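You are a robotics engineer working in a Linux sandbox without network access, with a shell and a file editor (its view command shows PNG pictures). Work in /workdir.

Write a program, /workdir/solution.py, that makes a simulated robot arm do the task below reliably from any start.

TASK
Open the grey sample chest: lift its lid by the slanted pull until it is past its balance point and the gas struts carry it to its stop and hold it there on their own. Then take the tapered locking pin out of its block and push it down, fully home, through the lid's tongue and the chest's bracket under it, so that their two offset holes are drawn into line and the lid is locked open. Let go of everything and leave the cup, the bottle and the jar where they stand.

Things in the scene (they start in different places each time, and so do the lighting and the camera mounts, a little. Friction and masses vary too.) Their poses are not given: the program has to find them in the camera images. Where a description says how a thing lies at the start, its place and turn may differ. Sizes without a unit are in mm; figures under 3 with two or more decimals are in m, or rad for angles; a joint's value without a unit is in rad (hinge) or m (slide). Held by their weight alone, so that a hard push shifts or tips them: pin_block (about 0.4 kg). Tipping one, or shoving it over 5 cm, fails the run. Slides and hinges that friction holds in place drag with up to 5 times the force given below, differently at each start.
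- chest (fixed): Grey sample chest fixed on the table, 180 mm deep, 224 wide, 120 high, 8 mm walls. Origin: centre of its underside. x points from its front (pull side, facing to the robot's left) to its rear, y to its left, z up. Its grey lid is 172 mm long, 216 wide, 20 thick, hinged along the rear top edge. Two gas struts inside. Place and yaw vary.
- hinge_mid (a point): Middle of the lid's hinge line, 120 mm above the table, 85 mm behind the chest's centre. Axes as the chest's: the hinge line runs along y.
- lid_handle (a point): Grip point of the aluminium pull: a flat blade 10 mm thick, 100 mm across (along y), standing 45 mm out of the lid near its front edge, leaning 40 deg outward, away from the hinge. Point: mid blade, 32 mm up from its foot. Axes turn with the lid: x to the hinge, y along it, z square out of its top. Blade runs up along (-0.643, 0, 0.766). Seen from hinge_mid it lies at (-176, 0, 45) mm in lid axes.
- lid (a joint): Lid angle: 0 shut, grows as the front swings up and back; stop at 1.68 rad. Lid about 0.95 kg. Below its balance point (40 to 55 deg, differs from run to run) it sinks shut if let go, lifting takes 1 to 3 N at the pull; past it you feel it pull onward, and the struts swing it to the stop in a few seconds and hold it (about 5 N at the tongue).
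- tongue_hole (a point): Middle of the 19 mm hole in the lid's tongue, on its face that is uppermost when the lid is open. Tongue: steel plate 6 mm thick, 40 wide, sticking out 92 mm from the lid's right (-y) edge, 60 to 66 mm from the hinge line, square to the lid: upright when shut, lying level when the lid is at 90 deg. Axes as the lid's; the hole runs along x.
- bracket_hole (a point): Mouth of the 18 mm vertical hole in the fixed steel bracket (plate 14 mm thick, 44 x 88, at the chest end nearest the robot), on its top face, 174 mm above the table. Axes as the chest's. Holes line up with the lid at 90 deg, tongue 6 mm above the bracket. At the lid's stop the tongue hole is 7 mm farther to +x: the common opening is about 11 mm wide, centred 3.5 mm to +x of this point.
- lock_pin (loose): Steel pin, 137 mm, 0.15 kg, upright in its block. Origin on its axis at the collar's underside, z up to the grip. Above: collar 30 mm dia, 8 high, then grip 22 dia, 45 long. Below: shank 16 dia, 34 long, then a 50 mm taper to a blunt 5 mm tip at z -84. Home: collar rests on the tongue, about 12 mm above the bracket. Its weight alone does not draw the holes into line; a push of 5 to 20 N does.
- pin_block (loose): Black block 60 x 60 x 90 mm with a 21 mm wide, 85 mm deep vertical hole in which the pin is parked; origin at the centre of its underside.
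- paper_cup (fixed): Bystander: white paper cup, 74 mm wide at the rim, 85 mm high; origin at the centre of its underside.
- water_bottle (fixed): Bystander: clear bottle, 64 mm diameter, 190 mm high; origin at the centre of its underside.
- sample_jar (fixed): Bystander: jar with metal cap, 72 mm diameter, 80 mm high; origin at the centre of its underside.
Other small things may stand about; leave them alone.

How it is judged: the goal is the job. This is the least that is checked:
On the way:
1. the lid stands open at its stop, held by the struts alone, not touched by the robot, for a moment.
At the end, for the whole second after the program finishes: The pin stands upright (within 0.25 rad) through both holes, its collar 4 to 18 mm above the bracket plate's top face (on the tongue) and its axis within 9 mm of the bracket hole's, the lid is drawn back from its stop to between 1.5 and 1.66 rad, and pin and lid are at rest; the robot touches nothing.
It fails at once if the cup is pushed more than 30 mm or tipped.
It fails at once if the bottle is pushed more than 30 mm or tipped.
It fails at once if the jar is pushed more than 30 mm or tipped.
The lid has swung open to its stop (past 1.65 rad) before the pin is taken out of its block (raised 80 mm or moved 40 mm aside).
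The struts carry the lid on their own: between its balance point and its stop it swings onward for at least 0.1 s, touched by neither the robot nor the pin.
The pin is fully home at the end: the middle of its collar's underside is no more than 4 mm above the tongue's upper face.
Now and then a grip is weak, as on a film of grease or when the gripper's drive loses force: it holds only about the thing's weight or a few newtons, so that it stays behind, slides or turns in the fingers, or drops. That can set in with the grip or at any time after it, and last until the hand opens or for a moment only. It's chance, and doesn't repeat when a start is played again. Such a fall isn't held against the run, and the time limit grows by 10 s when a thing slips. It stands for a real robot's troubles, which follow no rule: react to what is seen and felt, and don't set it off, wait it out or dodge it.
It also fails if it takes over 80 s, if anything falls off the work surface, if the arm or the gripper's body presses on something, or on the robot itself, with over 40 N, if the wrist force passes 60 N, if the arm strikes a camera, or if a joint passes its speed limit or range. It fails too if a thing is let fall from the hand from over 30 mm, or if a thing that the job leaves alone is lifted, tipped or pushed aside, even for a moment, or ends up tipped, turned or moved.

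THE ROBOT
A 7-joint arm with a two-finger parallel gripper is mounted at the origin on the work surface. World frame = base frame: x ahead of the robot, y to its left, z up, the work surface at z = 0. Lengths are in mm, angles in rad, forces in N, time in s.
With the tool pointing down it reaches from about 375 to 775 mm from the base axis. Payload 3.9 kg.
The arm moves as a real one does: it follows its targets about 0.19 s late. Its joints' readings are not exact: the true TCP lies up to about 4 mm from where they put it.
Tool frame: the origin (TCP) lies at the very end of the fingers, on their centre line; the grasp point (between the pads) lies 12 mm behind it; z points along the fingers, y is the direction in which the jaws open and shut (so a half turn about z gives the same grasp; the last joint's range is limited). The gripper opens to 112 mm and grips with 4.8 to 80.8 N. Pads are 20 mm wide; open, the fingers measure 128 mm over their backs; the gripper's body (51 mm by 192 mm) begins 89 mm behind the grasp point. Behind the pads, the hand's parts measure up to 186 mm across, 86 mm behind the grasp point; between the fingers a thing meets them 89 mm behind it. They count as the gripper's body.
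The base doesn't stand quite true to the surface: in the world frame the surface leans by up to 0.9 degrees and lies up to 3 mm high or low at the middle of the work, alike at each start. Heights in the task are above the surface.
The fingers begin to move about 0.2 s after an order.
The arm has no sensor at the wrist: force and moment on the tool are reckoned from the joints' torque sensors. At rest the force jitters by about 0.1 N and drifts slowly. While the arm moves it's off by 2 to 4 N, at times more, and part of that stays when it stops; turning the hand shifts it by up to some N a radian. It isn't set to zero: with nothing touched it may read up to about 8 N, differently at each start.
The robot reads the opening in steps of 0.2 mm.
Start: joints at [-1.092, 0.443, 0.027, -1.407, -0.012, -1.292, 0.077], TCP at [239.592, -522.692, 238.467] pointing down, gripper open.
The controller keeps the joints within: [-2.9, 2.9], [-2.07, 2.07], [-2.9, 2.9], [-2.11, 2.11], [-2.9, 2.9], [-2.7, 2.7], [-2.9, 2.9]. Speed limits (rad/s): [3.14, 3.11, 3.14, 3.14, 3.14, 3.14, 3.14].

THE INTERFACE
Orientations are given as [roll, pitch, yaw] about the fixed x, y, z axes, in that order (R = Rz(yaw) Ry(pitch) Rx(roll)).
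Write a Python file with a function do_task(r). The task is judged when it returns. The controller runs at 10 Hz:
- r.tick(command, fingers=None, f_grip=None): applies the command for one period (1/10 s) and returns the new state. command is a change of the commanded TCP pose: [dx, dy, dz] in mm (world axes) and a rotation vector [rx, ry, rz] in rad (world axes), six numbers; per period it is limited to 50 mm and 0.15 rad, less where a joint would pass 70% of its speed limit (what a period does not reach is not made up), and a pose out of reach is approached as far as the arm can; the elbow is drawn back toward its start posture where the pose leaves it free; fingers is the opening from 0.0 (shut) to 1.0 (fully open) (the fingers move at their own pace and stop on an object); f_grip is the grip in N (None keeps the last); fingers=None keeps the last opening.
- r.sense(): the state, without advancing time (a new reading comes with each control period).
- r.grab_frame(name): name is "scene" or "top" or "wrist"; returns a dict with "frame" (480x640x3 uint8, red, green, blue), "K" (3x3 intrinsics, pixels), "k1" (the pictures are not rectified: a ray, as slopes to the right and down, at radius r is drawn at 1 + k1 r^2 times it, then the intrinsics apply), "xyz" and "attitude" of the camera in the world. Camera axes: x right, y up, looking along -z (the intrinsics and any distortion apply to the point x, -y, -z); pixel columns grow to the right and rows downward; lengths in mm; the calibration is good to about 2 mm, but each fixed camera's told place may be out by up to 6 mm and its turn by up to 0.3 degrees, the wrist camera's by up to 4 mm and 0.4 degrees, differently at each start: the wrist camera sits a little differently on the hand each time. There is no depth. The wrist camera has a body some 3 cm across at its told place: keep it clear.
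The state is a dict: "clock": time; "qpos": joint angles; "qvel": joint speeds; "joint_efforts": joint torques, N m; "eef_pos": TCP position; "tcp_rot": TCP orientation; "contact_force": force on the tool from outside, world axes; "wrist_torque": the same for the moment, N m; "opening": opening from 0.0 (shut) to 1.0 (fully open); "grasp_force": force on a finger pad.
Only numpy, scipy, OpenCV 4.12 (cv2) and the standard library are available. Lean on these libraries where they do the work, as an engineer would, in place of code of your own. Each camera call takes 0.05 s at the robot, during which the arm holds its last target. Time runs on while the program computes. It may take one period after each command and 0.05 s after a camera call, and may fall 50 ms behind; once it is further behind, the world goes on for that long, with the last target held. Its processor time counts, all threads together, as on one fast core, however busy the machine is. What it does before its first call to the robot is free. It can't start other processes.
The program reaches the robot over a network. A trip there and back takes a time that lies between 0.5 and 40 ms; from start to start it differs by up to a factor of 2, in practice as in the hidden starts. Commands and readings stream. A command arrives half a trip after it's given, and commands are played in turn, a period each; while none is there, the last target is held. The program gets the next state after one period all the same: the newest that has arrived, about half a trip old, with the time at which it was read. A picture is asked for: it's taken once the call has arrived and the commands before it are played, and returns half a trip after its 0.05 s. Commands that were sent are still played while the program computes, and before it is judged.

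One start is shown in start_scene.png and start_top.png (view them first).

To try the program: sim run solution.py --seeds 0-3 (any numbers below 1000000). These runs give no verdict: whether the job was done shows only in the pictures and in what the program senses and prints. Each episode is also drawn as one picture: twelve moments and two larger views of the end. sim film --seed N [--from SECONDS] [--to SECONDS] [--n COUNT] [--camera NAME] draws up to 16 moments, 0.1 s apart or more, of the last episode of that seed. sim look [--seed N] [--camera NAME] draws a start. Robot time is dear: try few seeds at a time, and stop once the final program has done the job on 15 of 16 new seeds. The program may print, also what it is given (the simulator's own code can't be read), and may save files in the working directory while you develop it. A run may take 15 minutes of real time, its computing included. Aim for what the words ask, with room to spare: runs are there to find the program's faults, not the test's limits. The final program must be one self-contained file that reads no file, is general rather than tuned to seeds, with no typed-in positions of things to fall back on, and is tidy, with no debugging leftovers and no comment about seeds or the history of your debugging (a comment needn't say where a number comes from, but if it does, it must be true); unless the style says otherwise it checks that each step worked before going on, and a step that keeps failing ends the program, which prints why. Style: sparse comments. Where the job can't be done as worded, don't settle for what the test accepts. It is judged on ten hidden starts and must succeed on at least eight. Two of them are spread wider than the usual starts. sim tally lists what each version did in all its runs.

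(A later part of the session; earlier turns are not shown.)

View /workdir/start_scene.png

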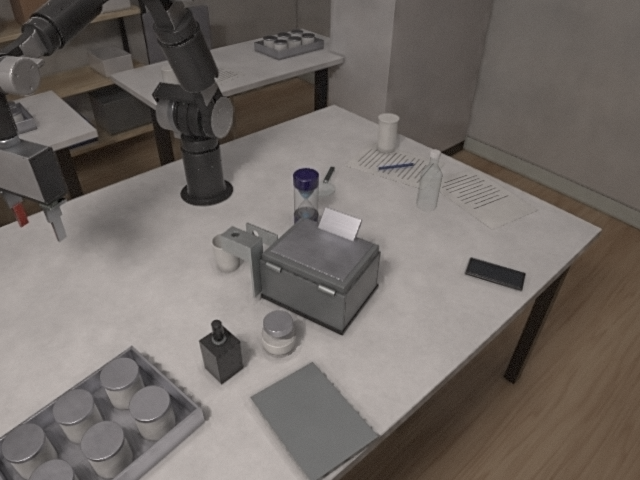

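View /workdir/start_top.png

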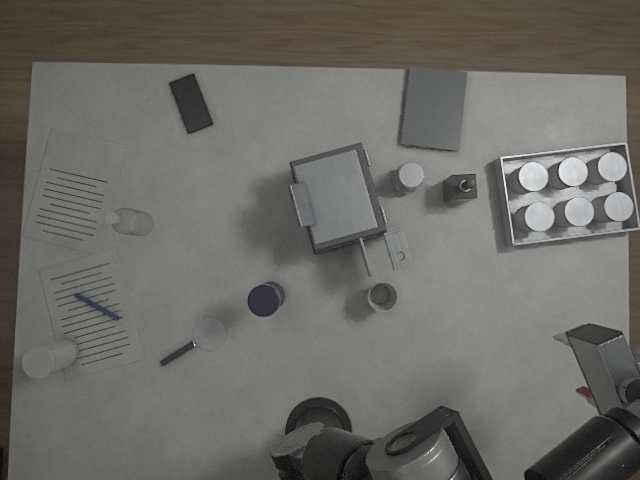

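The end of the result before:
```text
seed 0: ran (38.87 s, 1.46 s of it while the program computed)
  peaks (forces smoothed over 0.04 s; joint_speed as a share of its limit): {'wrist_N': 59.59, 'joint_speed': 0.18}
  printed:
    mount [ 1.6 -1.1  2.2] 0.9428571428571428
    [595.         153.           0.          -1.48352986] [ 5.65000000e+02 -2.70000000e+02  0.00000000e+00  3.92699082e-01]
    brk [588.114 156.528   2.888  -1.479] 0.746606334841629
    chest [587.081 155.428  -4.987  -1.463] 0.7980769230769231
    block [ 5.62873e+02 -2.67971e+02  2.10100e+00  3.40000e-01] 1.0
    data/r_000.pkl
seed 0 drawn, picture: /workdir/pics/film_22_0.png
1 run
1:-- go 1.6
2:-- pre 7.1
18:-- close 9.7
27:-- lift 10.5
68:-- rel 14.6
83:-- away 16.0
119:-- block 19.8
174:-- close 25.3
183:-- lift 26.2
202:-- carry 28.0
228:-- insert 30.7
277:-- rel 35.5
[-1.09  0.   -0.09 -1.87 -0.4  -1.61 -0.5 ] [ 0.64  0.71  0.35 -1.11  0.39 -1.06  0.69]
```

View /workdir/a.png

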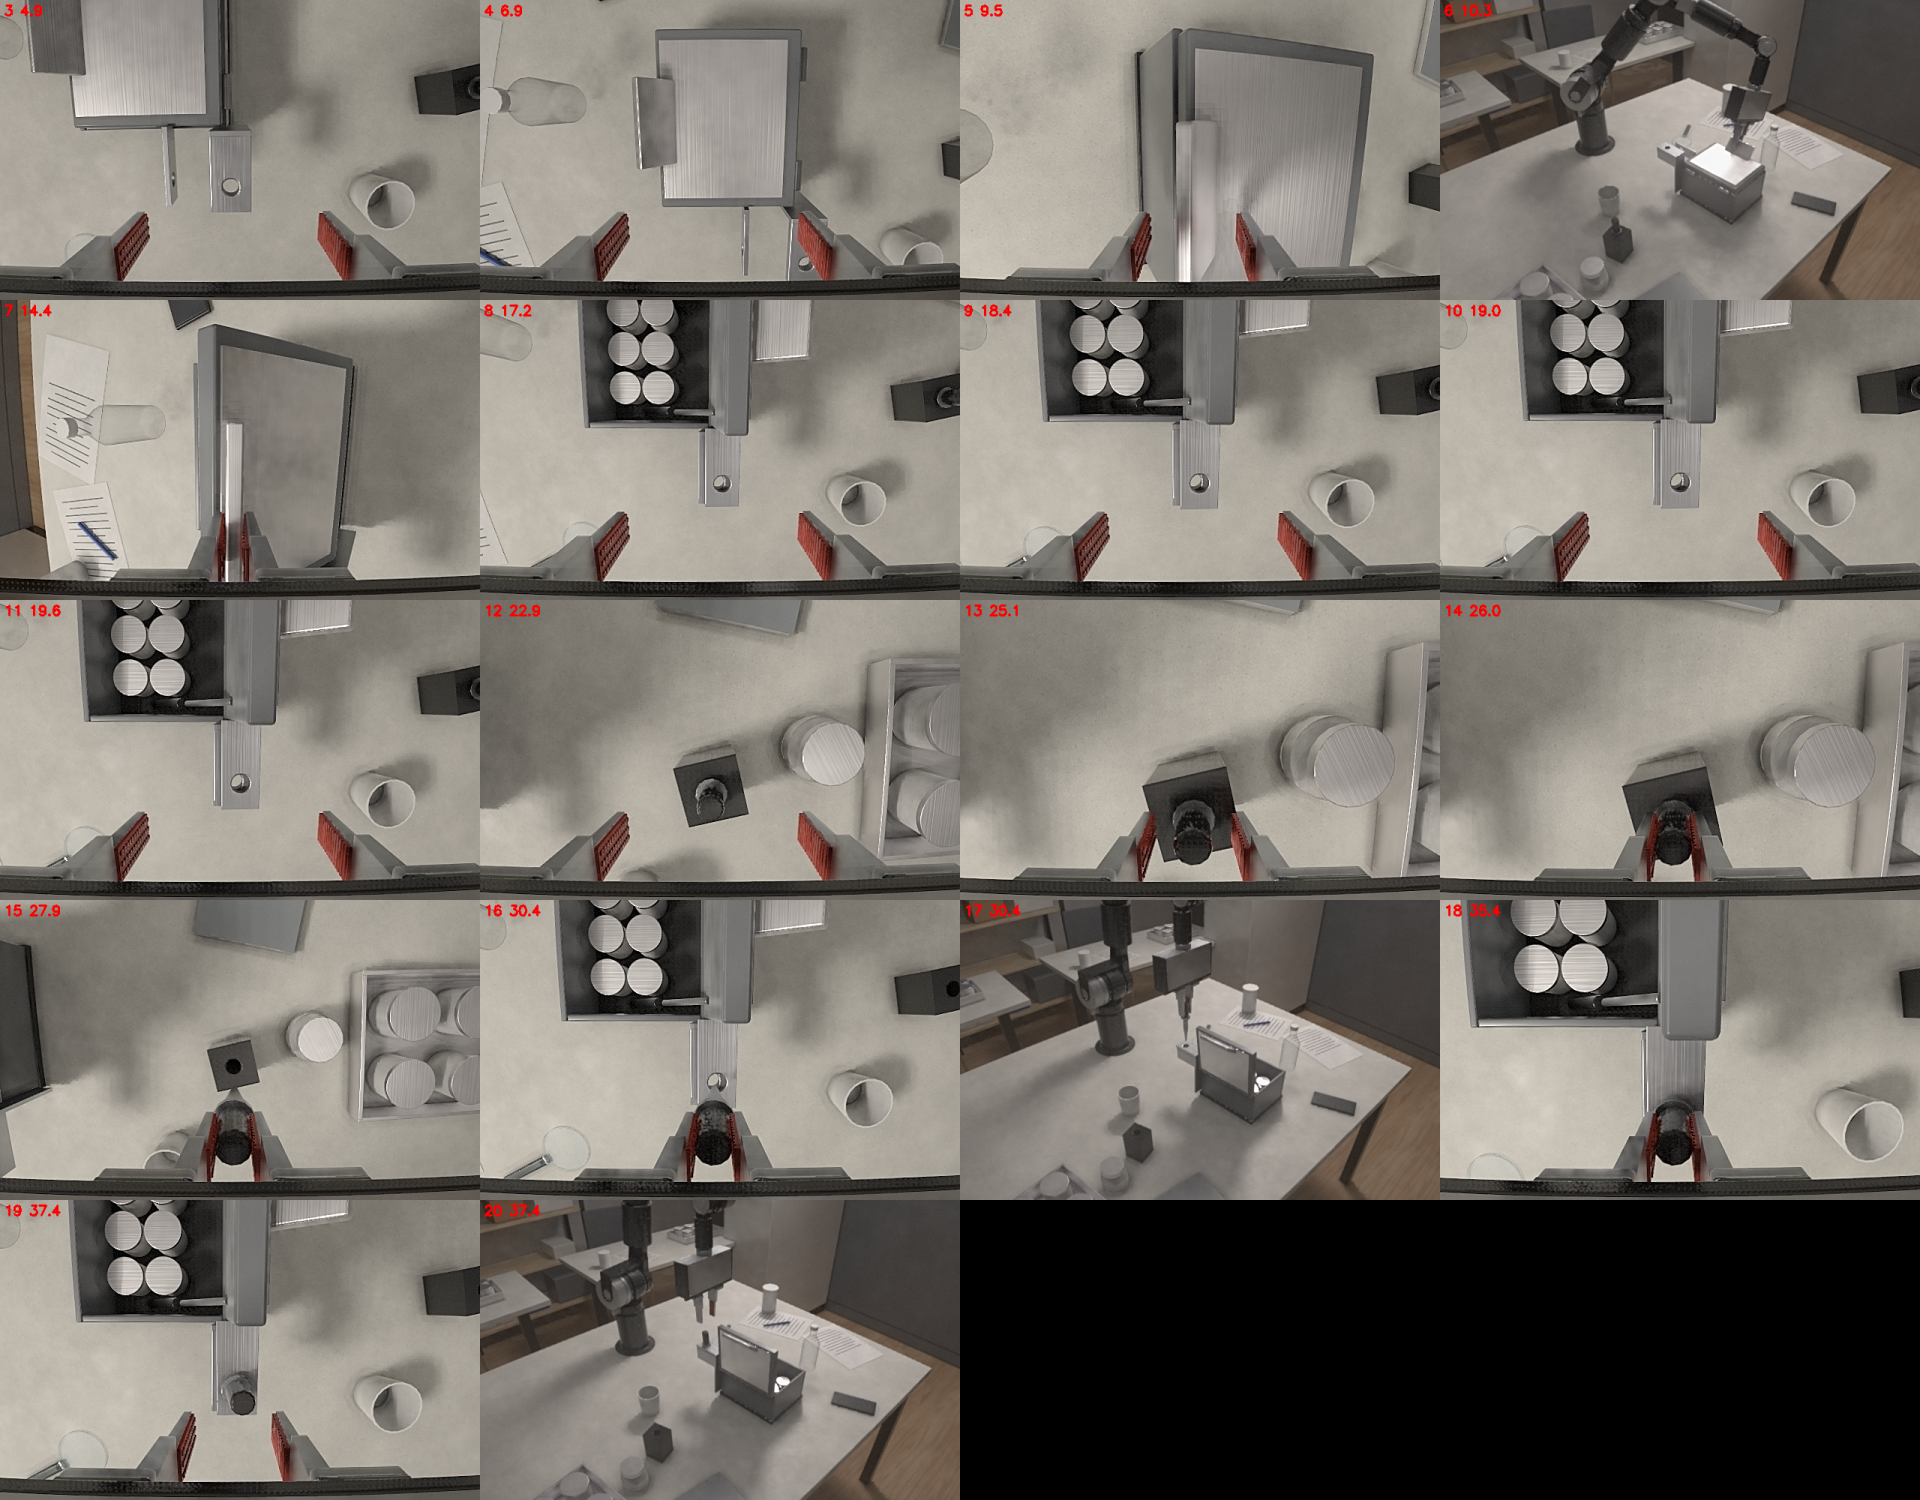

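```bash
cd /workdir; sed -n '14,84p;168,290p' log.txt; python3 -c "
import pickle,cv2,numpy as np
F,L,M=pickle.load(open('data/r_000.pkl','rb'))
Z=lambda i:cv2.resize(F[i]['frame'][200:370,250:380,::-1],None,fx=4.5,fy=4.5,interpolation=cv2.INTER_CUBIC)
cv2.imwrite('b.png',np.vstack([np.hstack([Z(11),Z(14),Z(15)]),np.hstack([Z(16),Z(18),Z(19)])]))"
```

View /workdir/b.png

```text
  9.2 [562.9 242.5 157.8] [0.  2.3 8. ] F [-5.7 -1.8 -3.5] T [ 0.18  1.07 -0.14] o 56.1 g 0.0
  9.3 [562.9 240.8 153.6] [0.1 0.6 3.8] F [-5.8 -1.9 -2.6] T [ 0.14  1.11 -0.14] o 56.1 g 0.0
  9.4 [563.  240.1 151.6] [ 0.1 -0.1  1.8] F [-4.7 -1.1 -4. ] T [ 0.28  0.93 -0.12] o 56.1 g 0.0
  9.5 [563.  240.  150.9] [ 0.2 -0.2  1.1] F [-4.9 -1.7 -4.1] T [ 0.19  0.98 -0.13] o 56.1 g 0.0
-- close 9.7
  9.7 [562.6 239.7 150.3] [-0.2 -0.5  0.5] F [-5.5 -2.4 -3.8] T [ 0.09  1.07 -0.15] o 56.1 g 0.0
  9.8 [562.4 239.5 150.1] [-0.5 -0.6  0.3] F [-5.4 -2.8 -4. ] T [ 0.03  1.04 -0.15] o 56.1 g 0.0
  9.8 [562.  239.2 149.8] [-0.8 -1.  -0. ] F [-4.9 -2.6 -3.4] T [ 0.02  0.96 -0.15] o 50.2 g 0.0
  9.9 [561.7 238.9 149.5] [-1.1 -1.3 -0.3] F [-5.2 -3.1 -2.9] T [-0.07  1.02 -0.16] o 38.4 g 0.0
 10.1 [561.6 238.8 149.4] [-1.3 -1.4 -0.4] F [-5.9 -3.  -3.2] T [-0.03  1.12 -0.17] o 26.0 g 0.0
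 10.2 [561.9 239.1 149.7] [-1.  -1.1 -0.1] F [-6.9 -3.1 -3.3] T [-0.35  1.28 -0.29] o 19.2 g 11.2
 10.2 [561.9 239.  149.8] [-1.  -1.2 -0. ] F [-7.8 -3.9 -3.6] T [-0.48  1.45 -0.37] o 19.2 g 11.2
 10.3 [561.9 239.  149.9] [-0.9 -1.2  0.1] F [-8.6 -4.6 -3.7] T [-0.61  1.63 -0.44] o 19.2 g 11.1
-- lift 10.5
 10.5 [561.9 239.  150.2] [-0.9 -1.1 -0. ] F [-9.8 -4.9 -4.3] T [-0.65  1.86 -0.52] o 19.2 g 11.0
 10.6 [561.9 238.9 150.3] [-1.  -0.9 -1. ] F [-9.7 -5.  -4.1] T [-0.65  1.85 -0.52] o 19.2 g 10.9
 10.7 [562.  238.9 150.6] [-1.  -0.5 -2.4] F [-10.4  -5.6  -3.9] T [-0.74  1.99 -0.59] o 19.2 g 10.8
 10.8 [562.  238.8 151. ] [-1.   0.1 -4.5] F [-12.3  -6.1  -4.1] T [-0.81  2.35 -0.72] o 18.9 g 10.7
 10.9 [562.  238.6 151.6] [-1.1  1.  -7.2] F [-13.1  -5.3  -4.2] T [-0.66  2.49 -0.76] o 18.9 g 10.7
 11.0 [562.  238.3 152.6] [-1.2  1.9 -9.9] F [-12.6  -4.   -4.8] T [-0.39  2.39 -0.72] o 18.7 g 10.7
 11.1 [562.  238.1 153.9] [ -1.4   3.1 -13.1] F [-13.4  -2.6  -5. ] T [-0.12  2.51 -0.7 ] o 18.5 g 10.9
 11.2 [562.1 237.5 156.1] [ -1.5   4.4 -15.7] F [-13.6  -1.4  -6.6] T [ 0.08  2.56 -0.68] o 18.0 g 10.9
 11.3 [562.2 236.4 160.3] [ -1.6   5.6 -17. ] F [-13.7  -1.6  -6.2] T [ 0.07  2.57 -0.69] o 17.3 g 11.0
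 11.4 [562.4 234.9 165.3] [ -1.8   6.8 -17.8] F [-12.9  -1.6  -6.2] T [ 0.1   2.44 -0.66] o 16.3 g 11.0
 11.5 [562.6 233.2 170.8] [ -1.9   8.1 -18.5] F [-11.4  -2.5  -6.5] T [-0.11  2.17 -0.6 ] o 15.4 g 11.1
 11.6 [562.8 231.  176.7] [ -2.1   9.5 -19. ] F [-10.   -4.   -6.3] T [-0.35  1.9  -0.53] o 14.2 g 11.2
 11.7 [563.  228.5 182.9] [ -2.2  10.9 -19.4] F [-7.4 -5.2 -7. ] T [-0.54  1.42 -0.47] o 13.3 g 11.3
 11.8 [563.4 225.5 189.6] [ -2.3  11.9 -19.4] F [-8.2 -3.7 -7.8] T [-0.27  1.6  -0.48] o 12.1 g 11.5
 11.9 [563.8 221.4 197.7] [ -2.4  12.3 -17.8] F [-11.6  -3.2  -7.1] T [-0.23  2.25 -0.74] o 11.1 g 11.6
 12.0 [564.4 215.5 207.6] [ -2.3  11.3 -14.4] F [-15.7  -1.3  -4.7] T [ 0.08  3.18 -0.93] o 10.4 g 11.7
 12.1 [565.  210.4 215.5] [ -2.3  11.4 -12.9] F [-15.    1.4  -2.9] T [ 0.52  3.1  -0.79] o 10.2 g 11.8
 12.2 [565.4 205.6 222.2] [ -2.5  12.3 -12.4] F [-16.5   2.   -3.1] T [ 0.53  3.36 -0.67] o 10.2 g 11.8
 12.3 [565.9 200.5 228.8] [ -2.6  13.2 -11.8] F [-16.6   3.8  -1.5] T [ 0.78  3.39 -0.5 ] o 10.2 g 11.8
 12.4 [566.4 195.  235.2] [ -2.8  13.9 -11.1] F [-18.2   2.5  -1.5] T [ 0.45  3.67 -0.34] o 10.2 g 11.8
 12.5 [567.  189.1 241.3] [ -2.9  14.4 -10.2] F [-15.7   3.2  -0. ] T [ 0.52  3.26 -0.24] o 10.2 g 11.9
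 12.6 [567.5 183.  247.1] [-3.1 14.8 -9.2] F [-17.4   3.1   1.8] T [ 0.5   3.54 -0.05] o 10.2 g 11.9
 12.7 [568.1 176.6 252.6] [-3.2 15.  -8.2] F [-17.3   3.7   2.3] T [0.56 3.52 0.09] o 10.2 g 11.9
 12.8 [568.7 170.3 257.6] [-3.3 15.2 -7.2] F [-20.8   3.6   4.3] T [0.55 4.3  0.27] o 10.2 g 11.9
 12.9 [569.3 164.2 261.9] [-3.4 15.6 -6.5] F [-25.7   1.4   6.2] T [0.17 5.22 0.62] o 10.2 g 11.9
 13.0 [569.8 157.8 266. ] [-3.6 15.5 -5.5] F [-23.4   2.8   9. ] T [0.55 4.78 0.73] o 10.2 g 11.9
 13.1 [570.4 151.8 269.5] [-3.7 15.4 -4.6] F [-22.8   5.7  13.7] T [1.36 4.59 0.95] o 10.2 g 11.9
 13.2 [570.9 146.1 272.5] [-3.7 15.3 -3.9] F [-20.8   5.1  15. ] T [1.4  4.18 1.02] o 10.4 g 11.9
 13.3 [571.4 139.9 275.5] [-3.8 14.4 -2.8] F [-23.3   3.9  17.4] T [1.47 4.6  1.4 ] o 10.2 g 11.8
 13.4 [572.  133.8 278.1] [-3.7 13.  -1.8] F [-23.5   5.2  15.9] T [1.54 4.62 1.59] o 10.2 g 11.9
 13.5 [572.6 127.4 280.6] [-3.6 10.8 -0.5] F [-21.    2.5   9.7] T [0.73 4.16 1.52] o 10.2 g 11.9
 13.6 [573.2 121.  282.8] [-3.3  8.   0.6] F [-16.8  -1.7  -1.9] T [-0.61  3.34  1.3 ] o 10.2 g 12.0
 13.7 [573.7 115.8 284.3] [-3.2  5.9  1.4] F [-16.   -1.6  -3.2] T [-0.68  3.12  1.29] o 10.2 g 12.1
 13.8 [574.1 112.1 285.4] [-3.1  4.6  1.9] F [-16.5  -1.2  -2.3] T [-0.55  3.18  1.41] o 10.2 g 12.1
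 13.9 [574.3 109.  286.2] [-3.1  3.2  2.2] F [-18.3  -0.5  -1.4] T [-0.38  3.39  1.65] o 10.2 g 12.1
 14.0 [574.5 106.4 286.8] [-2.9  1.7  2.6] F [-18.2   0.1  -1.7] T [-0.37  3.37  1.69] o 10.2 g 12.1
 14.1 [574.7 104.6 287.2] [-2.8  0.2  3. ] F [-18.6  -0.3  -1.1] T [-0.34  3.44  1.76] o 10.2 g 12.2
 14.2 [574.8 103.5 287.4] [-2.7 -0.9  3.2] F [-18.8  -0.5  -1. ] T [-0.37  3.44  1.81] o 10.2 g 12.2
 14.3 [574.8 102.8 287.6] [-2.7 -1.6  3.4] F [-19.3  -1.   -1.7] T [-0.54  3.48  1.86] o 10.2 g 12.1
 14.4 [574.9 102.6 287.6] [-2.6 -1.8  3.4] F [-19.9  -1.6  -5.4] T [-1.05  3.6   1.93] o 10.2 g 12.1
-- rel 14.6
 14.6 [574.9 102.6 287.7] [-2.6 -1.8  3.5] F [-21.6  -3.  -12. ] T [-1.95  3.85  2.09] o 10.2 g 12.1
 14.7 [574.9 102.6 287.7] [-2.6 -1.8  3.5] F [-22.5  -3.7 -14.8] T [-2.36  3.96  2.16] o 10.2 g 12.1
 14.8 [578.  103.1 288.4] [ 0.5 -1.3  4.2] F [-5.3 -1.1 -0.5] T [-0.77  0.7   0.66] o 16.1 g 0.0
 14.9 [578.2 104.2 288.5] [ 0.7 -0.2  4.3] F [-5.3 -2.5 -1.4] T [-0.99  0.67  0.61] o 27.7 g 0.2
 15.0 [578.5 104.7 288.2] [0.9 1.1 2.3] F [-5.6 -1.9 -1.5] T [-0.96  0.72  0.66] o 40.3 g 0.2
 15.1 [578.7 104.  287.4] [ 0.8  2.7 -3.3] F [-5.8 -2.6 -0.9] T [-1.    0.73  0.69] o 52.1 g 0.4
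 15.2 [578.9 102.6 287.6] [  0.6   4.9 -10.5] F [-5.9 -2.5 -3.5] T [-1.1   0.72  0.71] o 55.6 g 0.9
 15.3 [578.6 100.3 291.4] [ -0.2   7.1 -16.1] F [-5.3 -2.8 -3.9] T [-1.21  0.65  0.64] o 55.9 g 0.9
 15.4 [578.8  96.8 297.8] [ -0.4   8.8 -20.2] F [-6.7 -3.4 -4.8] T [-1.4   0.84  0.77] o 56.1 g 0.9
 15.5 [579.4  92.5 305.7] [ -0.4   9.5 -22.7] F [-7.3 -2.2 -4.6] T [-1.25  0.9   0.86] o 56.1 g 1.3
 15.6 [580.   87.5 314.9] [ -0.3   9.  -22.9] F [-4.1 -3.2 -5.4] T [-1.47  0.48  0.49] o 56.1 g 1.2
 15.7 [580.5  82.5 325.5] [ -0.2   7.7 -19.7] F [-3.5 -1.6 -5. ] T [-1.22  0.42  0.44] o 56.1 g 1.2
 15.8 [581.   79.2 336.4] [  0.1   6.7 -13.6] F [-5.5 -0.2 -2.6] T [-0.85  0.7   0.67] o 55.9 g 0.0
 15.9 [581.2  75.6 344.2] [ 0.2  3.8 -7.4] F [-6.8 -0.2 -1.2] T [-0.65  0.88  0.81] o 55.9 g 0.0
-- away 16.0
 16.0 [581.3  73.2 348.9] [ 2.5  1.9 -2.6] F [-5.8  0.9 -1.9] T [-0.62  0.75  0.7 ] o 55.9 g 0.0
 24.6 [ 562.8 -268.2  113.1] [-0.  -0.3  7. ] F [-5.6  0.5 -2.7] T [-0.04  0.97  0.27] o 50.0 g 0.0
 24.7 [ 562.8 -268.2  109.3] [-0.1 -0.3  3.2] F [-7.6 -0.1 -2.6] T [-0.12  1.31  0.36] o 50.0 g 0.0
 24.8 [ 562.9 -268.3  107.6] [ 0.  -0.3  1.5] F [-7.4  0.4 -2.7] T [-0.06  1.26  0.34] o 50.0 g 0.0
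 24.9 [ 563.  -268.3  107.1] [ 0.1 -0.4  1. ] F [-7.5 -0.  -2.6] T [-0.12  1.31  0.34] o 50.0 g 0.0
 25.0 [ 563.1 -268.4  107. ] [ 0.2 -0.4  0.9] F [-7.1 -0.1 -2.6] T [-0.17  1.24  0.33] o 50.0 g 0.0
 25.1 [ 563.  -268.4  106.8] [ 0.1 -0.4  0.7] F [-7.2 -0.3 -2.8] T [-0.16  1.24  0.33] o 50.0 g 0.0
-- close 25.3
 25.3 [ 563.  -268.3  106.6] [ 0.1 -0.3  0.5] F [-7.2 -0.2 -2.9] T [-0.17  1.26  0.34] o 50.0 g 0.0
 25.4 [ 562.9 -268.3  106.5] [ 0.1 -0.3  0.4] F [-7.  -0.3 -3. ] T [-0.18  1.21  0.32] o 50.0 g 0.0
 25.5 [ 562.9 -268.3  106.5] [ 0.  -0.3  0.4] F [-6.9 -0.1 -2.8] T [-0.19  1.24  0.34] o 44.0 g 0.0
 25.6 [ 562.9 -268.3  106.4] [-0.  -0.3  0.3] F [-6.9 -0.3 -2.6] T [-0.18  1.21  0.33] o 32.4 g 0.0
 25.7 [ 562.9 -268.3  106.3] [-0.  -0.3  0.2] F [-7.  -0.3 -1.8] T [-0.2   1.24  0.32] o 21.3 g 40.1
 25.8 [ 562.9 -268.3  106.3] [ 0.  -0.4  0.2] F [-7.8  0.2  0.2] T [-0.05  1.38  0.33] o 21.3 g 40.0
 25.9 [ 563.  -268.3  106.3] [ 0.1 -0.4  0.2] F [-8.   0.4  1.3] T [-0.03  1.44  0.34] o 21.3 g 40.0
 26.0 [ 563.  -268.4  106.2] [ 0.1 -0.4  0.1] F [-8.   0.3  2.7] T [-0.02  1.43  0.33] o 21.3 g 40.0
-- lift 26.2
 26.2 [ 563.1 -268.5  106.2] [ 0.2 -0.5 -2.1] F [-8.4  0.5  4.5] T [0.03 1.51 0.33] o 21.3 g 40.0
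 26.3 [ 563.1 -268.5  106.2] [ 0.3 -0.5 -8.6] F [-8.5  0.7  5.2] T [0.06 1.56 0.34] o 21.3 g 40.0
 26.4 [ 562.8 -268.3  106.3] [ -0.1  -0.3 -19. ] F [-6.3 -1.5 -4.1] T [-0.34  1.12  0.33] o 21.3 g 40.0
 26.5 [ 560.  -266.9  110.3] [ -2.9   1.1 -29. ] F [-6.3 -2.2 -6.2] T [-0.59  1.03  0.3 ] o 21.3 g 40.0
 26.6 [ 560.9 -267.2  122.6] [ -2.    0.8 -33.8] F [-5.7 -1.3 -5.5] T [-0.44  0.99  0.26] o 21.3 g 40.0
 26.7 [ 562.1 -268.   138.7] [ -0.7   0.  -36.8] F [-6.2 -0.9 -5. ] T [-0.35  1.09  0.29] o 21.3 g 40.0
 26.8 [ 562.6 -268.2  156.1] [ -0.3  -0.2 -40. ] F [-4.4 -2.4 -5.8] T [-0.57  0.78  0.2 ] o 21.3 g 40.0
 26.9 [ 562.7 -268.2  174.7] [ -0.2  -0.2 -42.4] F [-6.9 -2.4 -5.9] T [-0.63  1.2   0.31] o 21.3 g 40.0
 27.0 [ 562.9 -268.2  194.7] [ -0.   -0.3 -42.9] F [-6.3 -0.5 -5.9] T [-0.29  1.11  0.29] o 21.3 g 40.0
 27.1 [ 563.  -268.3  215.3] [  0.1  -0.3 -41.6] F [-4.9 -1.4 -6.4] T [-0.48  0.89  0.23] o 21.3 g 40.0
 27.2 [ 563.1 -268.3  235.4] [  0.2  -0.4 -38.4] F [-4.7 -0.6 -3.8] T [-0.21  0.82  0.21] o 21.3 g 40.0
 27.3 [ 563.1 -268.4  254.3] [  0.3  -0.4 -33.6] F [-4.1 -0.9 -5.4] T [-0.35  0.74  0.19] o 21.3 g 40.0
 27.4 [ 563.2 -268.4  271.1] [  0.3  -0.4 -27.3] F [-5.4 -2.6 -5. ] T [-0.63  0.95  0.23] o 21.3 g 40.0
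 27.5 [ 563.1 -268.4  285.1] [  0.3  -0.4 -19.8] F [-6.2 -0.9 -3.2] T [-0.25  1.08  0.28] o 21.3 g 40.0
 27.6 [ 563.1 -268.4  295.7] [  0.2  -0.4 -11.4] F [-6.2 -0.7 -3.6] T [-0.22  1.09  0.28] o 21.3 g 40.0
 27.7 [ 563.1 -268.4  302.4] [ 0.2 -0.4 -4.7] F [-6.4 -0.5 -5. ] T [-0.29  1.14  0.31] o 21.3 g 40.0
 27.8 [ 563.  -268.3  305.5] [ 0.2 -0.4 -1.6] F [-6.4 -1.5 -5.6] T [-0.48  1.12  0.29] o 21.3 g 40.0
 27.9 [ 562.9 -268.3  306.7] [ 0.  -0.3 -0.4] F [-6.9 -1.2 -5.2] T [-0.37  1.22  0.32] o 21.3 g 40.0
-- carry 28.0
 28.0 [ 562.9 -268.3  307.3] [ 1.  -2.4  0.3] F [-7.2 -1.3 -5.2] T [-0.38  1.26  0.33] o 21.3 g 40.0
 28.1 [ 562.9 -268.2  308.1] [ 3.7 -8.6  1.2] F [-7.  -0.7 -4.9] T [-0.27  1.26  0.33] o 21.3 g 40.0
 28.2 [ 560.7 -267.2  309.4] [  6.1 -17.9   2.6] F [-7.  -2.8 -5.1] T [-0.6   1.23  0.3 ] o 21.3 g 40.0
 28.3 [ 557.4 -261.2  308.5] [  8.9 -26.    1.9] F [-5.2 -2.5 -3.7] T [-0.47  0.92  0.24] o 21.3 g 40.0
 28.4 [ 553.7 -249.8  307.9] [ 12.9 -32.    1.6] F [-4.6 -1.5 -3.6] T [-0.31  0.81  0.21] o 21.3 g 40.0
 28.5 [ 548.  -235.6  307.8] [ 16.1 -38.    1.9] F [-5.1 -2.8 -4.4] T [-0.57  0.91  0.23] o 21.3 g 40.0
 28.6 [ 540.7 -218.6  307.8] [ 18.8 -43.6   2.2] F [-4.  -1.2 -5. ] T [-0.35  0.73  0.19] o 21.3 g 40.0
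 28.7 [ 532.2 -198.7  307.6] [ 21.  -47.9   2.5] F [-4.9 -1.1 -4.6] T [-0.31  0.85  0.23] o 21.3 g 40.0
 28.8 [ 522.7 -176.5  307.5] [ 22.6 -51.    2.7] F [-7.1 -1.  -5.6] T [-0.32  1.23  0.33] o 21.3 g 40.0
 28.9 [ 512.3 -152.6  307.2] [ 23.6 -52.8   3. ] F [-4.9 -2.  -3.8] T [-0.42  0.88  0.22] o 21.3 g 40.0
 29.0 [ 501.5 -127.7  306.9] [ 23.9 -53.2   3.1] F [-4.7 -0.3 -4.5] T [-0.21  0.82  0.22] o 21.3 g 40.0
 29.1 [ 490.1 -103.3  306.6] [ 23.2 -53.    3.2] F [-5.8 -1.1 -3. ] T [-0.27  1.03  0.26] o 21.3 g 40.0
 29.2 [478.5 -80.1 306.4] [ 21.6 -52.4   3.3] F [-6.2 -1.5 -5.4] T [-0.38  1.07  0.26] o 21.3 g 40.0
 29.3 [468.  -56.6 306. ] [ 20.  -49.1   3.3] F [-6.  -1.6 -3.7] T [-0.36  1.07  0.26] o 21.3 g 40.0
 29.4 [458.3 -34.1 305.7] [ 18.  -44.    3.2] F [-5.9 -1.2 -5.5] T [-0.4   1.03  0.25] o 21.3 g 40.0
 29.5 [449.5 -14.  305.3] [ 15.3 -37.9   3.1] F [-6.8  0.1 -4.9] T [-0.18  1.17  0.3 ] o 21.3 g 40.0
 29.6 [441.8   3.3 305. ] [ 12.2 -31.    3. ] F [-4.5 -1.  -6.5] T [-0.44  0.8   0.18] o 21.3 g 40.0
 29.7 [435.6  17.3 304.7] [  8.8 -23.2   2.8] F [-4.9 -0.2 -5. ] T [-0.24  0.87  0.21] o 21.3 g 40.0
 29.8 [431.1  28.5 304.2] [  5.2 -14.2   2.3] F [-5.8  0.5 -4. ] T [-0.09  1.02  0.26] o 21.3 g 40.0
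 29.9 [428.2  36.1 303.5] [ 2.3 -6.6  1.6] F [-6.6 -0.7 -4.5] T [-0.27  1.16  0.29] o 21.3 g 40.0
 30.0 [427.   41.1 303. ] [ 1.1 -1.6  1.1] F [-5.  -1.3 -4.2] T [-0.38  0.87  0.21] o 21.3 g 40.0
 30.1 [426.5  43.4 302.8] [0.6 0.7 0.9] F [-5.1 -1.4 -4. ] T [-0.4   0.89  0.23] o 21.3 g 40.0
 30.2 [426.   42.8 302.9] [0.1 0.2 1. ] F [-5.  -1.1 -4.2] T [-0.32  0.89  0.24] o 21.3 g 40.0
 30.3 [425.5  42.4 302.9] [-0.3 -0.3  1. ] F [-4.8 -1.6 -4.1] T [-0.38  0.83  0.21] o 21.3 g 40.0
 30.4 [425.1  42.2 302.9] [-0.8 -0.5  1. ] F [-4.1 -1.4 -4.3] T [-0.38  0.74  0.18] o 21.3 g 40.0
-- insert 30.7
 30.7 [424.3  42.1 302.9] [-1.6 -0.6  3.6] F [-4.  -1.6 -4.1] T [-0.37  0.74  0.18] o 21.3 g 40.0
 30.8 [425.   42.2 302.3] [-0.9 -0.5  5.4] F [-5.  -1.3 -3.1] T [-0.29  0.88  0.22] o 21.3 g 40.0
 30.9 [426.4  42.4 301. ] [ 0.6 -0.2  6.6] F [-4.5 -1.4 -3.1] T [-0.32  0.79  0.19] o 21.3 g 40.0
 31.0 [428.   42.7 299.5] [ 2.1 -0.   7.7] F [-5.7 -1.7 -2.9] T [-0.38  1.01  0.27] o 21.3 g 40.0
 31.1 [427.5  42.6 296.5] [ 1.6 -0.   7.1] F [-5.1 -2.1 -4. ] T [-0.47  0.9   0.22] o 21.3 g 40.0
 31.2 [426.8  42.5 293.3] [ 0.9 -0.2  6.5] F [-5.  -1.3 -3.4] T [-0.32  0.88  0.22] o 21.3 g 40.0
 31.3 [426.5  42.4 290.5] [ 0.6 -0.3  6.1] F [-4.  -1.5 -5. ] T [-0.43  0.7   0.17] o 21.3 g 40.0
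 31.4 [426.3  42.4 287.8] [ 0.4 -0.3  5.9] F [-4.4 -1.5 -4.4] T [-0.4   0.78  0.2 ] o 21.3 g 40.0
 31.5 [426.2  42.4 285.2] [ 0.3 -0.3  5.9] F [-5.3 -1.2 -4.4] T [-0.34  0.93  0.24] o 21.3 g 40.0
 31.6 [426.1  42.4 282.7] [ 0.2 -0.3  5.8] F [-5.9 -1.2 -4.2] T [-0.33  1.05  0.27] o 21.3 g 40.0
 31.7 [426.1  42.4 280.2] [ 0.2 -0.3  5.8] F [-5.8 -1.5 -3.7] T [-0.37  1.    0.26] o 21.3 g 40.0
 31.8 [426.   42.3 277.6] [ 0.2 -0.3  5.7] F [-5.9 -1.1 -4.1] T [-0.32  1.02  0.27] o 21.3 g 40.0
 31.9 [426.   42.3 275.1] [ 0.1 -0.3  5.7] F [-4.6 -1.6 -3.7] T [-0.36  0.81  0.2 ] o 21.3 g 40.0
 32.0 [426.   42.3 272.6] [ 0.1 -0.4  5.7] F [-4.5 -1.3 -4.2] T [-0.35  0.8   0.2 ] o 21.3 g 40.0
 32.1 [426.   42.3 270.1] [ 0.1 -0.3  5.7] F [-5.  -0.8 -3.6] T [-0.24  0.87  0.23] o 21.3 g 40.0
 32.2 [426.   42.3 267.6] [ 0.1 -0.4  5.7] F [-5.2 -1.5 -3.6] T [-0.37  0.92  0.23] o 21.3 g 40.0
 32.3 [426.   42.3 265.1] [ 0.1 -0.4  5.7] F [-5.6 -1.2 -3.9] T [-0.32  0.97  0.25] o 21.3 g 40.0
 32.4 [426.   42.3 262.6] [ 0.1 -0.3  5.7] F [-6.  -0.3 -3.4] T [-0.14  1.07  0.29] o 21.3 g 40.0
 32.5 [426.   42.3 260.1] [ 0.1 -0.5  5.7] F [-5.7 -0.4 -4.9] T [-0.25  1.01  0.26] o 21.3 g 40.0
 32.6 [426.   42.4 257.6] [ 0.1 -0.7  5.7] F [-5.7 -1.8 -4.8] T [-0.46  1.03  0.25] o 21.3 g 40.0
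 32.7 [426.   42.6 255.1] [ 0.1 -0.7  5.7] F [-5.3 -3.1 -3.9] T [-0.65  0.95  0.22] o 21.3 g 40.0
 32.8 [426.   42.8 252.6] [ 0.2 -0.7  5.7] F [-6.2 -2.  -2.3] T [-0.4   1.06  0.28] o 21.3 g 40.0
 32.9 [426.   42.7 250.1] [ 0.2 -1.   5.7] F [-7.6 -2.2 -2.8] T [-0.55  1.3   0.35] o 21.3 g 40.0
 33.0 [426.   42.7 247.7] [ 0.2 -1.3  5.8] F [-7.3 -3.2 -1.7] T [-0.74  1.28  0.33] o 21.3 g 40.0
 33.1 [426.   42.7 245.5] [ 0.3 -1.5  6.1] F [-7.6 -3.5  2.6] T [-0.82  1.37  0.32] o 21.3 g 40.0
 33.2 [425.9  42.9 243. ] [ 0.2 -1.4  6.1] F [-6.5 -3.1  1.4] T [-0.85  1.21  0.27] o 21.3 g 40.0
 33.3 [425.8  43.3 240.3] [ 0.1 -1.3  6. ] F [-6.3 -4.2  0.7] T [-1.08  1.19  0.26] o 21.3 g 40.0
 33.4 [425.8  43.6 237.7] [ 0.1 -1.2  5.8] F [-4.8 -3.8  0.8] T [-1.01  0.92  0.19] o 21.3 g 40.0
 33.5 [425.7  43.8 235.1] [ 0.1 -1.1  5.7] F [-5.7 -4.   0.1] T [-1.11  1.08  0.22] o 21.3 g 40.0
 33.6 [425.7  44.1 232.5] [ 0.  -1.   5.6] F [-6.2 -4.  -2. ] T [-1.15  1.17  0.25] o 21.3 g 40.0
 33.7 [425.6  44.4 230. ] [-0.  -0.8  5.6] F [-6.2 -4.4 -2.4] T [-1.24  1.16  0.24] o 21.3 g 40.0
 33.8 [425.6  44.7 227.5] [-0.  -0.5  5.6] F [-6.5 -3.3 -2.2] T [-1.03  1.23  0.26] o 21.3 g 40.0
 33.9 [425.6  44.9 225. ] [-0.  -0.3  5.6] F [-6.8 -3.9 -0.5] T [-1.    1.29  0.27] o 21.3 g 40.0
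 34.0 [425.6  45.1 222.5] [-0.  -0.1  5.6] F [-7.1 -4.6 -1.3] T [-1.07  1.38  0.26] o 21.3 g 40.0
 34.1 [425.6  45.1 220. ] [-0.  -0.1  5.6] F [-6.6 -3.8 -1.6] T [-0.92  1.31  0.25] o 21.3 g 40.0
 34.2 [425.6  45.1 217.5] [-0.  -0.   5.6] F [-6.7 -3.2 -0.8] T [-0.72  1.28  0.24] o 21.3 g 40.0
 34.3 [425.7  45.1 215. ] [ 0.  -0.1  5.7] F [-6.7 -3.2 -1. ] T [-0.7   1.3   0.23] o 21.3 g 40.0
 34.4 [425.7  45.1 212.6] [ 0.  -0.   5.7] F [-5.3 -3.6 -1.8] T [-0.79  1.09  0.17] o 21.3 g 40.0
 34.5 [425.7  45.1 210.1] [ 0.  -0.1  5.7] F [-6.6 -3.4 -1.2] T [-0.69  1.31  0.23] o 21.3 g 40.0
 34.6 [425.7  45.1 207.5] [ 0.  -0.1  5.7] F [-7.2 -2.6  0. ] T [-0.47  1.39  0.24] o 21.3 g 40.0
 34.7 [425.7  45.1 205.1] [ 0.  -0.1  5.7] F [-6.8 -1.   0.5] T [-0.15  1.32  0.23] o 21.3 g 40.0
 34.8 [425.6  45.  202.6] [-0.  -0.1  5.7] F [-7.  -1.7  0.1] T [-0.28  1.41  0.23] o 21.3 g 40.0
 34.9 [425.7  44.8 201. ] [ 0.1 -0.4  6.7] F [-11.4  -2.1  25.4] T [-0.07  2.36  0.25] o 21.3 g 40.1
 35.0 [426.1  44.7 200.9] [ 0.4 -0.5  6.5] F [-15.9  -1.4  43. ] T [0.32 3.44 0.23] o 21.3 g 40.2
 35.1 [426.3  44.5 200.7] [ 0.6 -0.7  6.3] F [-18.1  -0.6  50.1] T [0.51 3.92 0.24] o 21.3 g 40.2
 35.2 [426.3  44.5 200.6] [ 0.6 -0.7  6.2] F [-18.9  -1.4  52.7] T [0.31 4.1  0.24] o 21.3 g 40.3
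 35.3 [426.3  44.5 200.6] [ 0.6 -0.7  6.2] F [-19.2  -1.5  53. ] T [0.3  4.15 0.23] o 21.3 g 40.3
 35.4 [426.3  44.4 200.6] [ 0.6 -0.7  6.2] F [-19.1  -1.5  52. ] T [0.29 4.12 0.25] o 21.3 g 40.3
-- rel 35.5
 35.5 [426.4  44.4 200.5] [ 0.7 -0.8  6.1] F [-18.3  -3.4  53. ] T [-0.1   3.98  0.22] o 21.3 g 40.2
 35.6 [426.4  44.3 200.5] [ 0.7 -0.8  6.1] F [-18.3  -2.1  55.6] T [0.2  3.91 0.23] o 21.3 g 40.2
 35.7 [427.7  44.9 197.2] [ 2.  -0.2  2.8] F [-6.1 -1.8 -1.5] T [-0.46  1.11  0.28] o 27.2 g 0.4
 35.8 [426.4  45.3 195. ] [0.8 0.2 0.6] F [-7.7 -2.  -2.2] T [-0.44  1.32  0.34] o 38.8 g 0.0
 35.9 [426.4  45.2 194.7] [0.7 0.  0.3] F [-7.6 -2.3 -1.8] T [-0.46  1.31  0.33] o 48.3 g 0.0
 36.0 [426.2  44.9 194.7] [ 0.6 -0.2  0.3] F [-7.3 -2.3 -0.9] T [-0.43  1.25  0.32] o 49.7 g 0.0
 36.1 [426.2  44.9 194.7] [ 0.5 -0.3 -1.5] F [-7.  -2.2 -1.1] T [-0.4   1.22  0.32] o 50.0 g 0.0
 36.2 [426.1  44.9 194.7] [ 0.5 -0.3 -6.8] F [-6.1 -1.7 -1.2] T [-0.36  1.1   0.3 ] o 50.0 g 0.0
 36.3 [423.7  44.4 195.1] [ -2.   -0.7 -14.8] F [-7.4 -1.2 -3.3] T [-0.33  1.24  0.32] o 50.0 g 0.0
 36.4 [423.6  44.6 199.3] [ -2.   -0.6 -21.4] F [-7.7 -1.2 -4.5] T [-0.37  1.32  0.35] o 50.0 g 0.0
 36.5 [424.5  45.  208.3] [ -1.1  -0.2 -24.7] F [-5.7 -1.1 -3.5] T [-0.33  1.    0.28] o 50.0 g 0.0
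 36.6 [425.1  45.5 220. ] [ -0.5   0.3 -25.7] F [-7.2 -0.4 -3.6] T [-0.23  1.25  0.34] o 50.0 g 0.0
 36.7 [425.4  45.8 232.7] [ -0.2   0.7 -25.4] F [-6.6 -1.4 -4. ] T [-0.42  1.16  0.31] o 50.0 g 0.0
```

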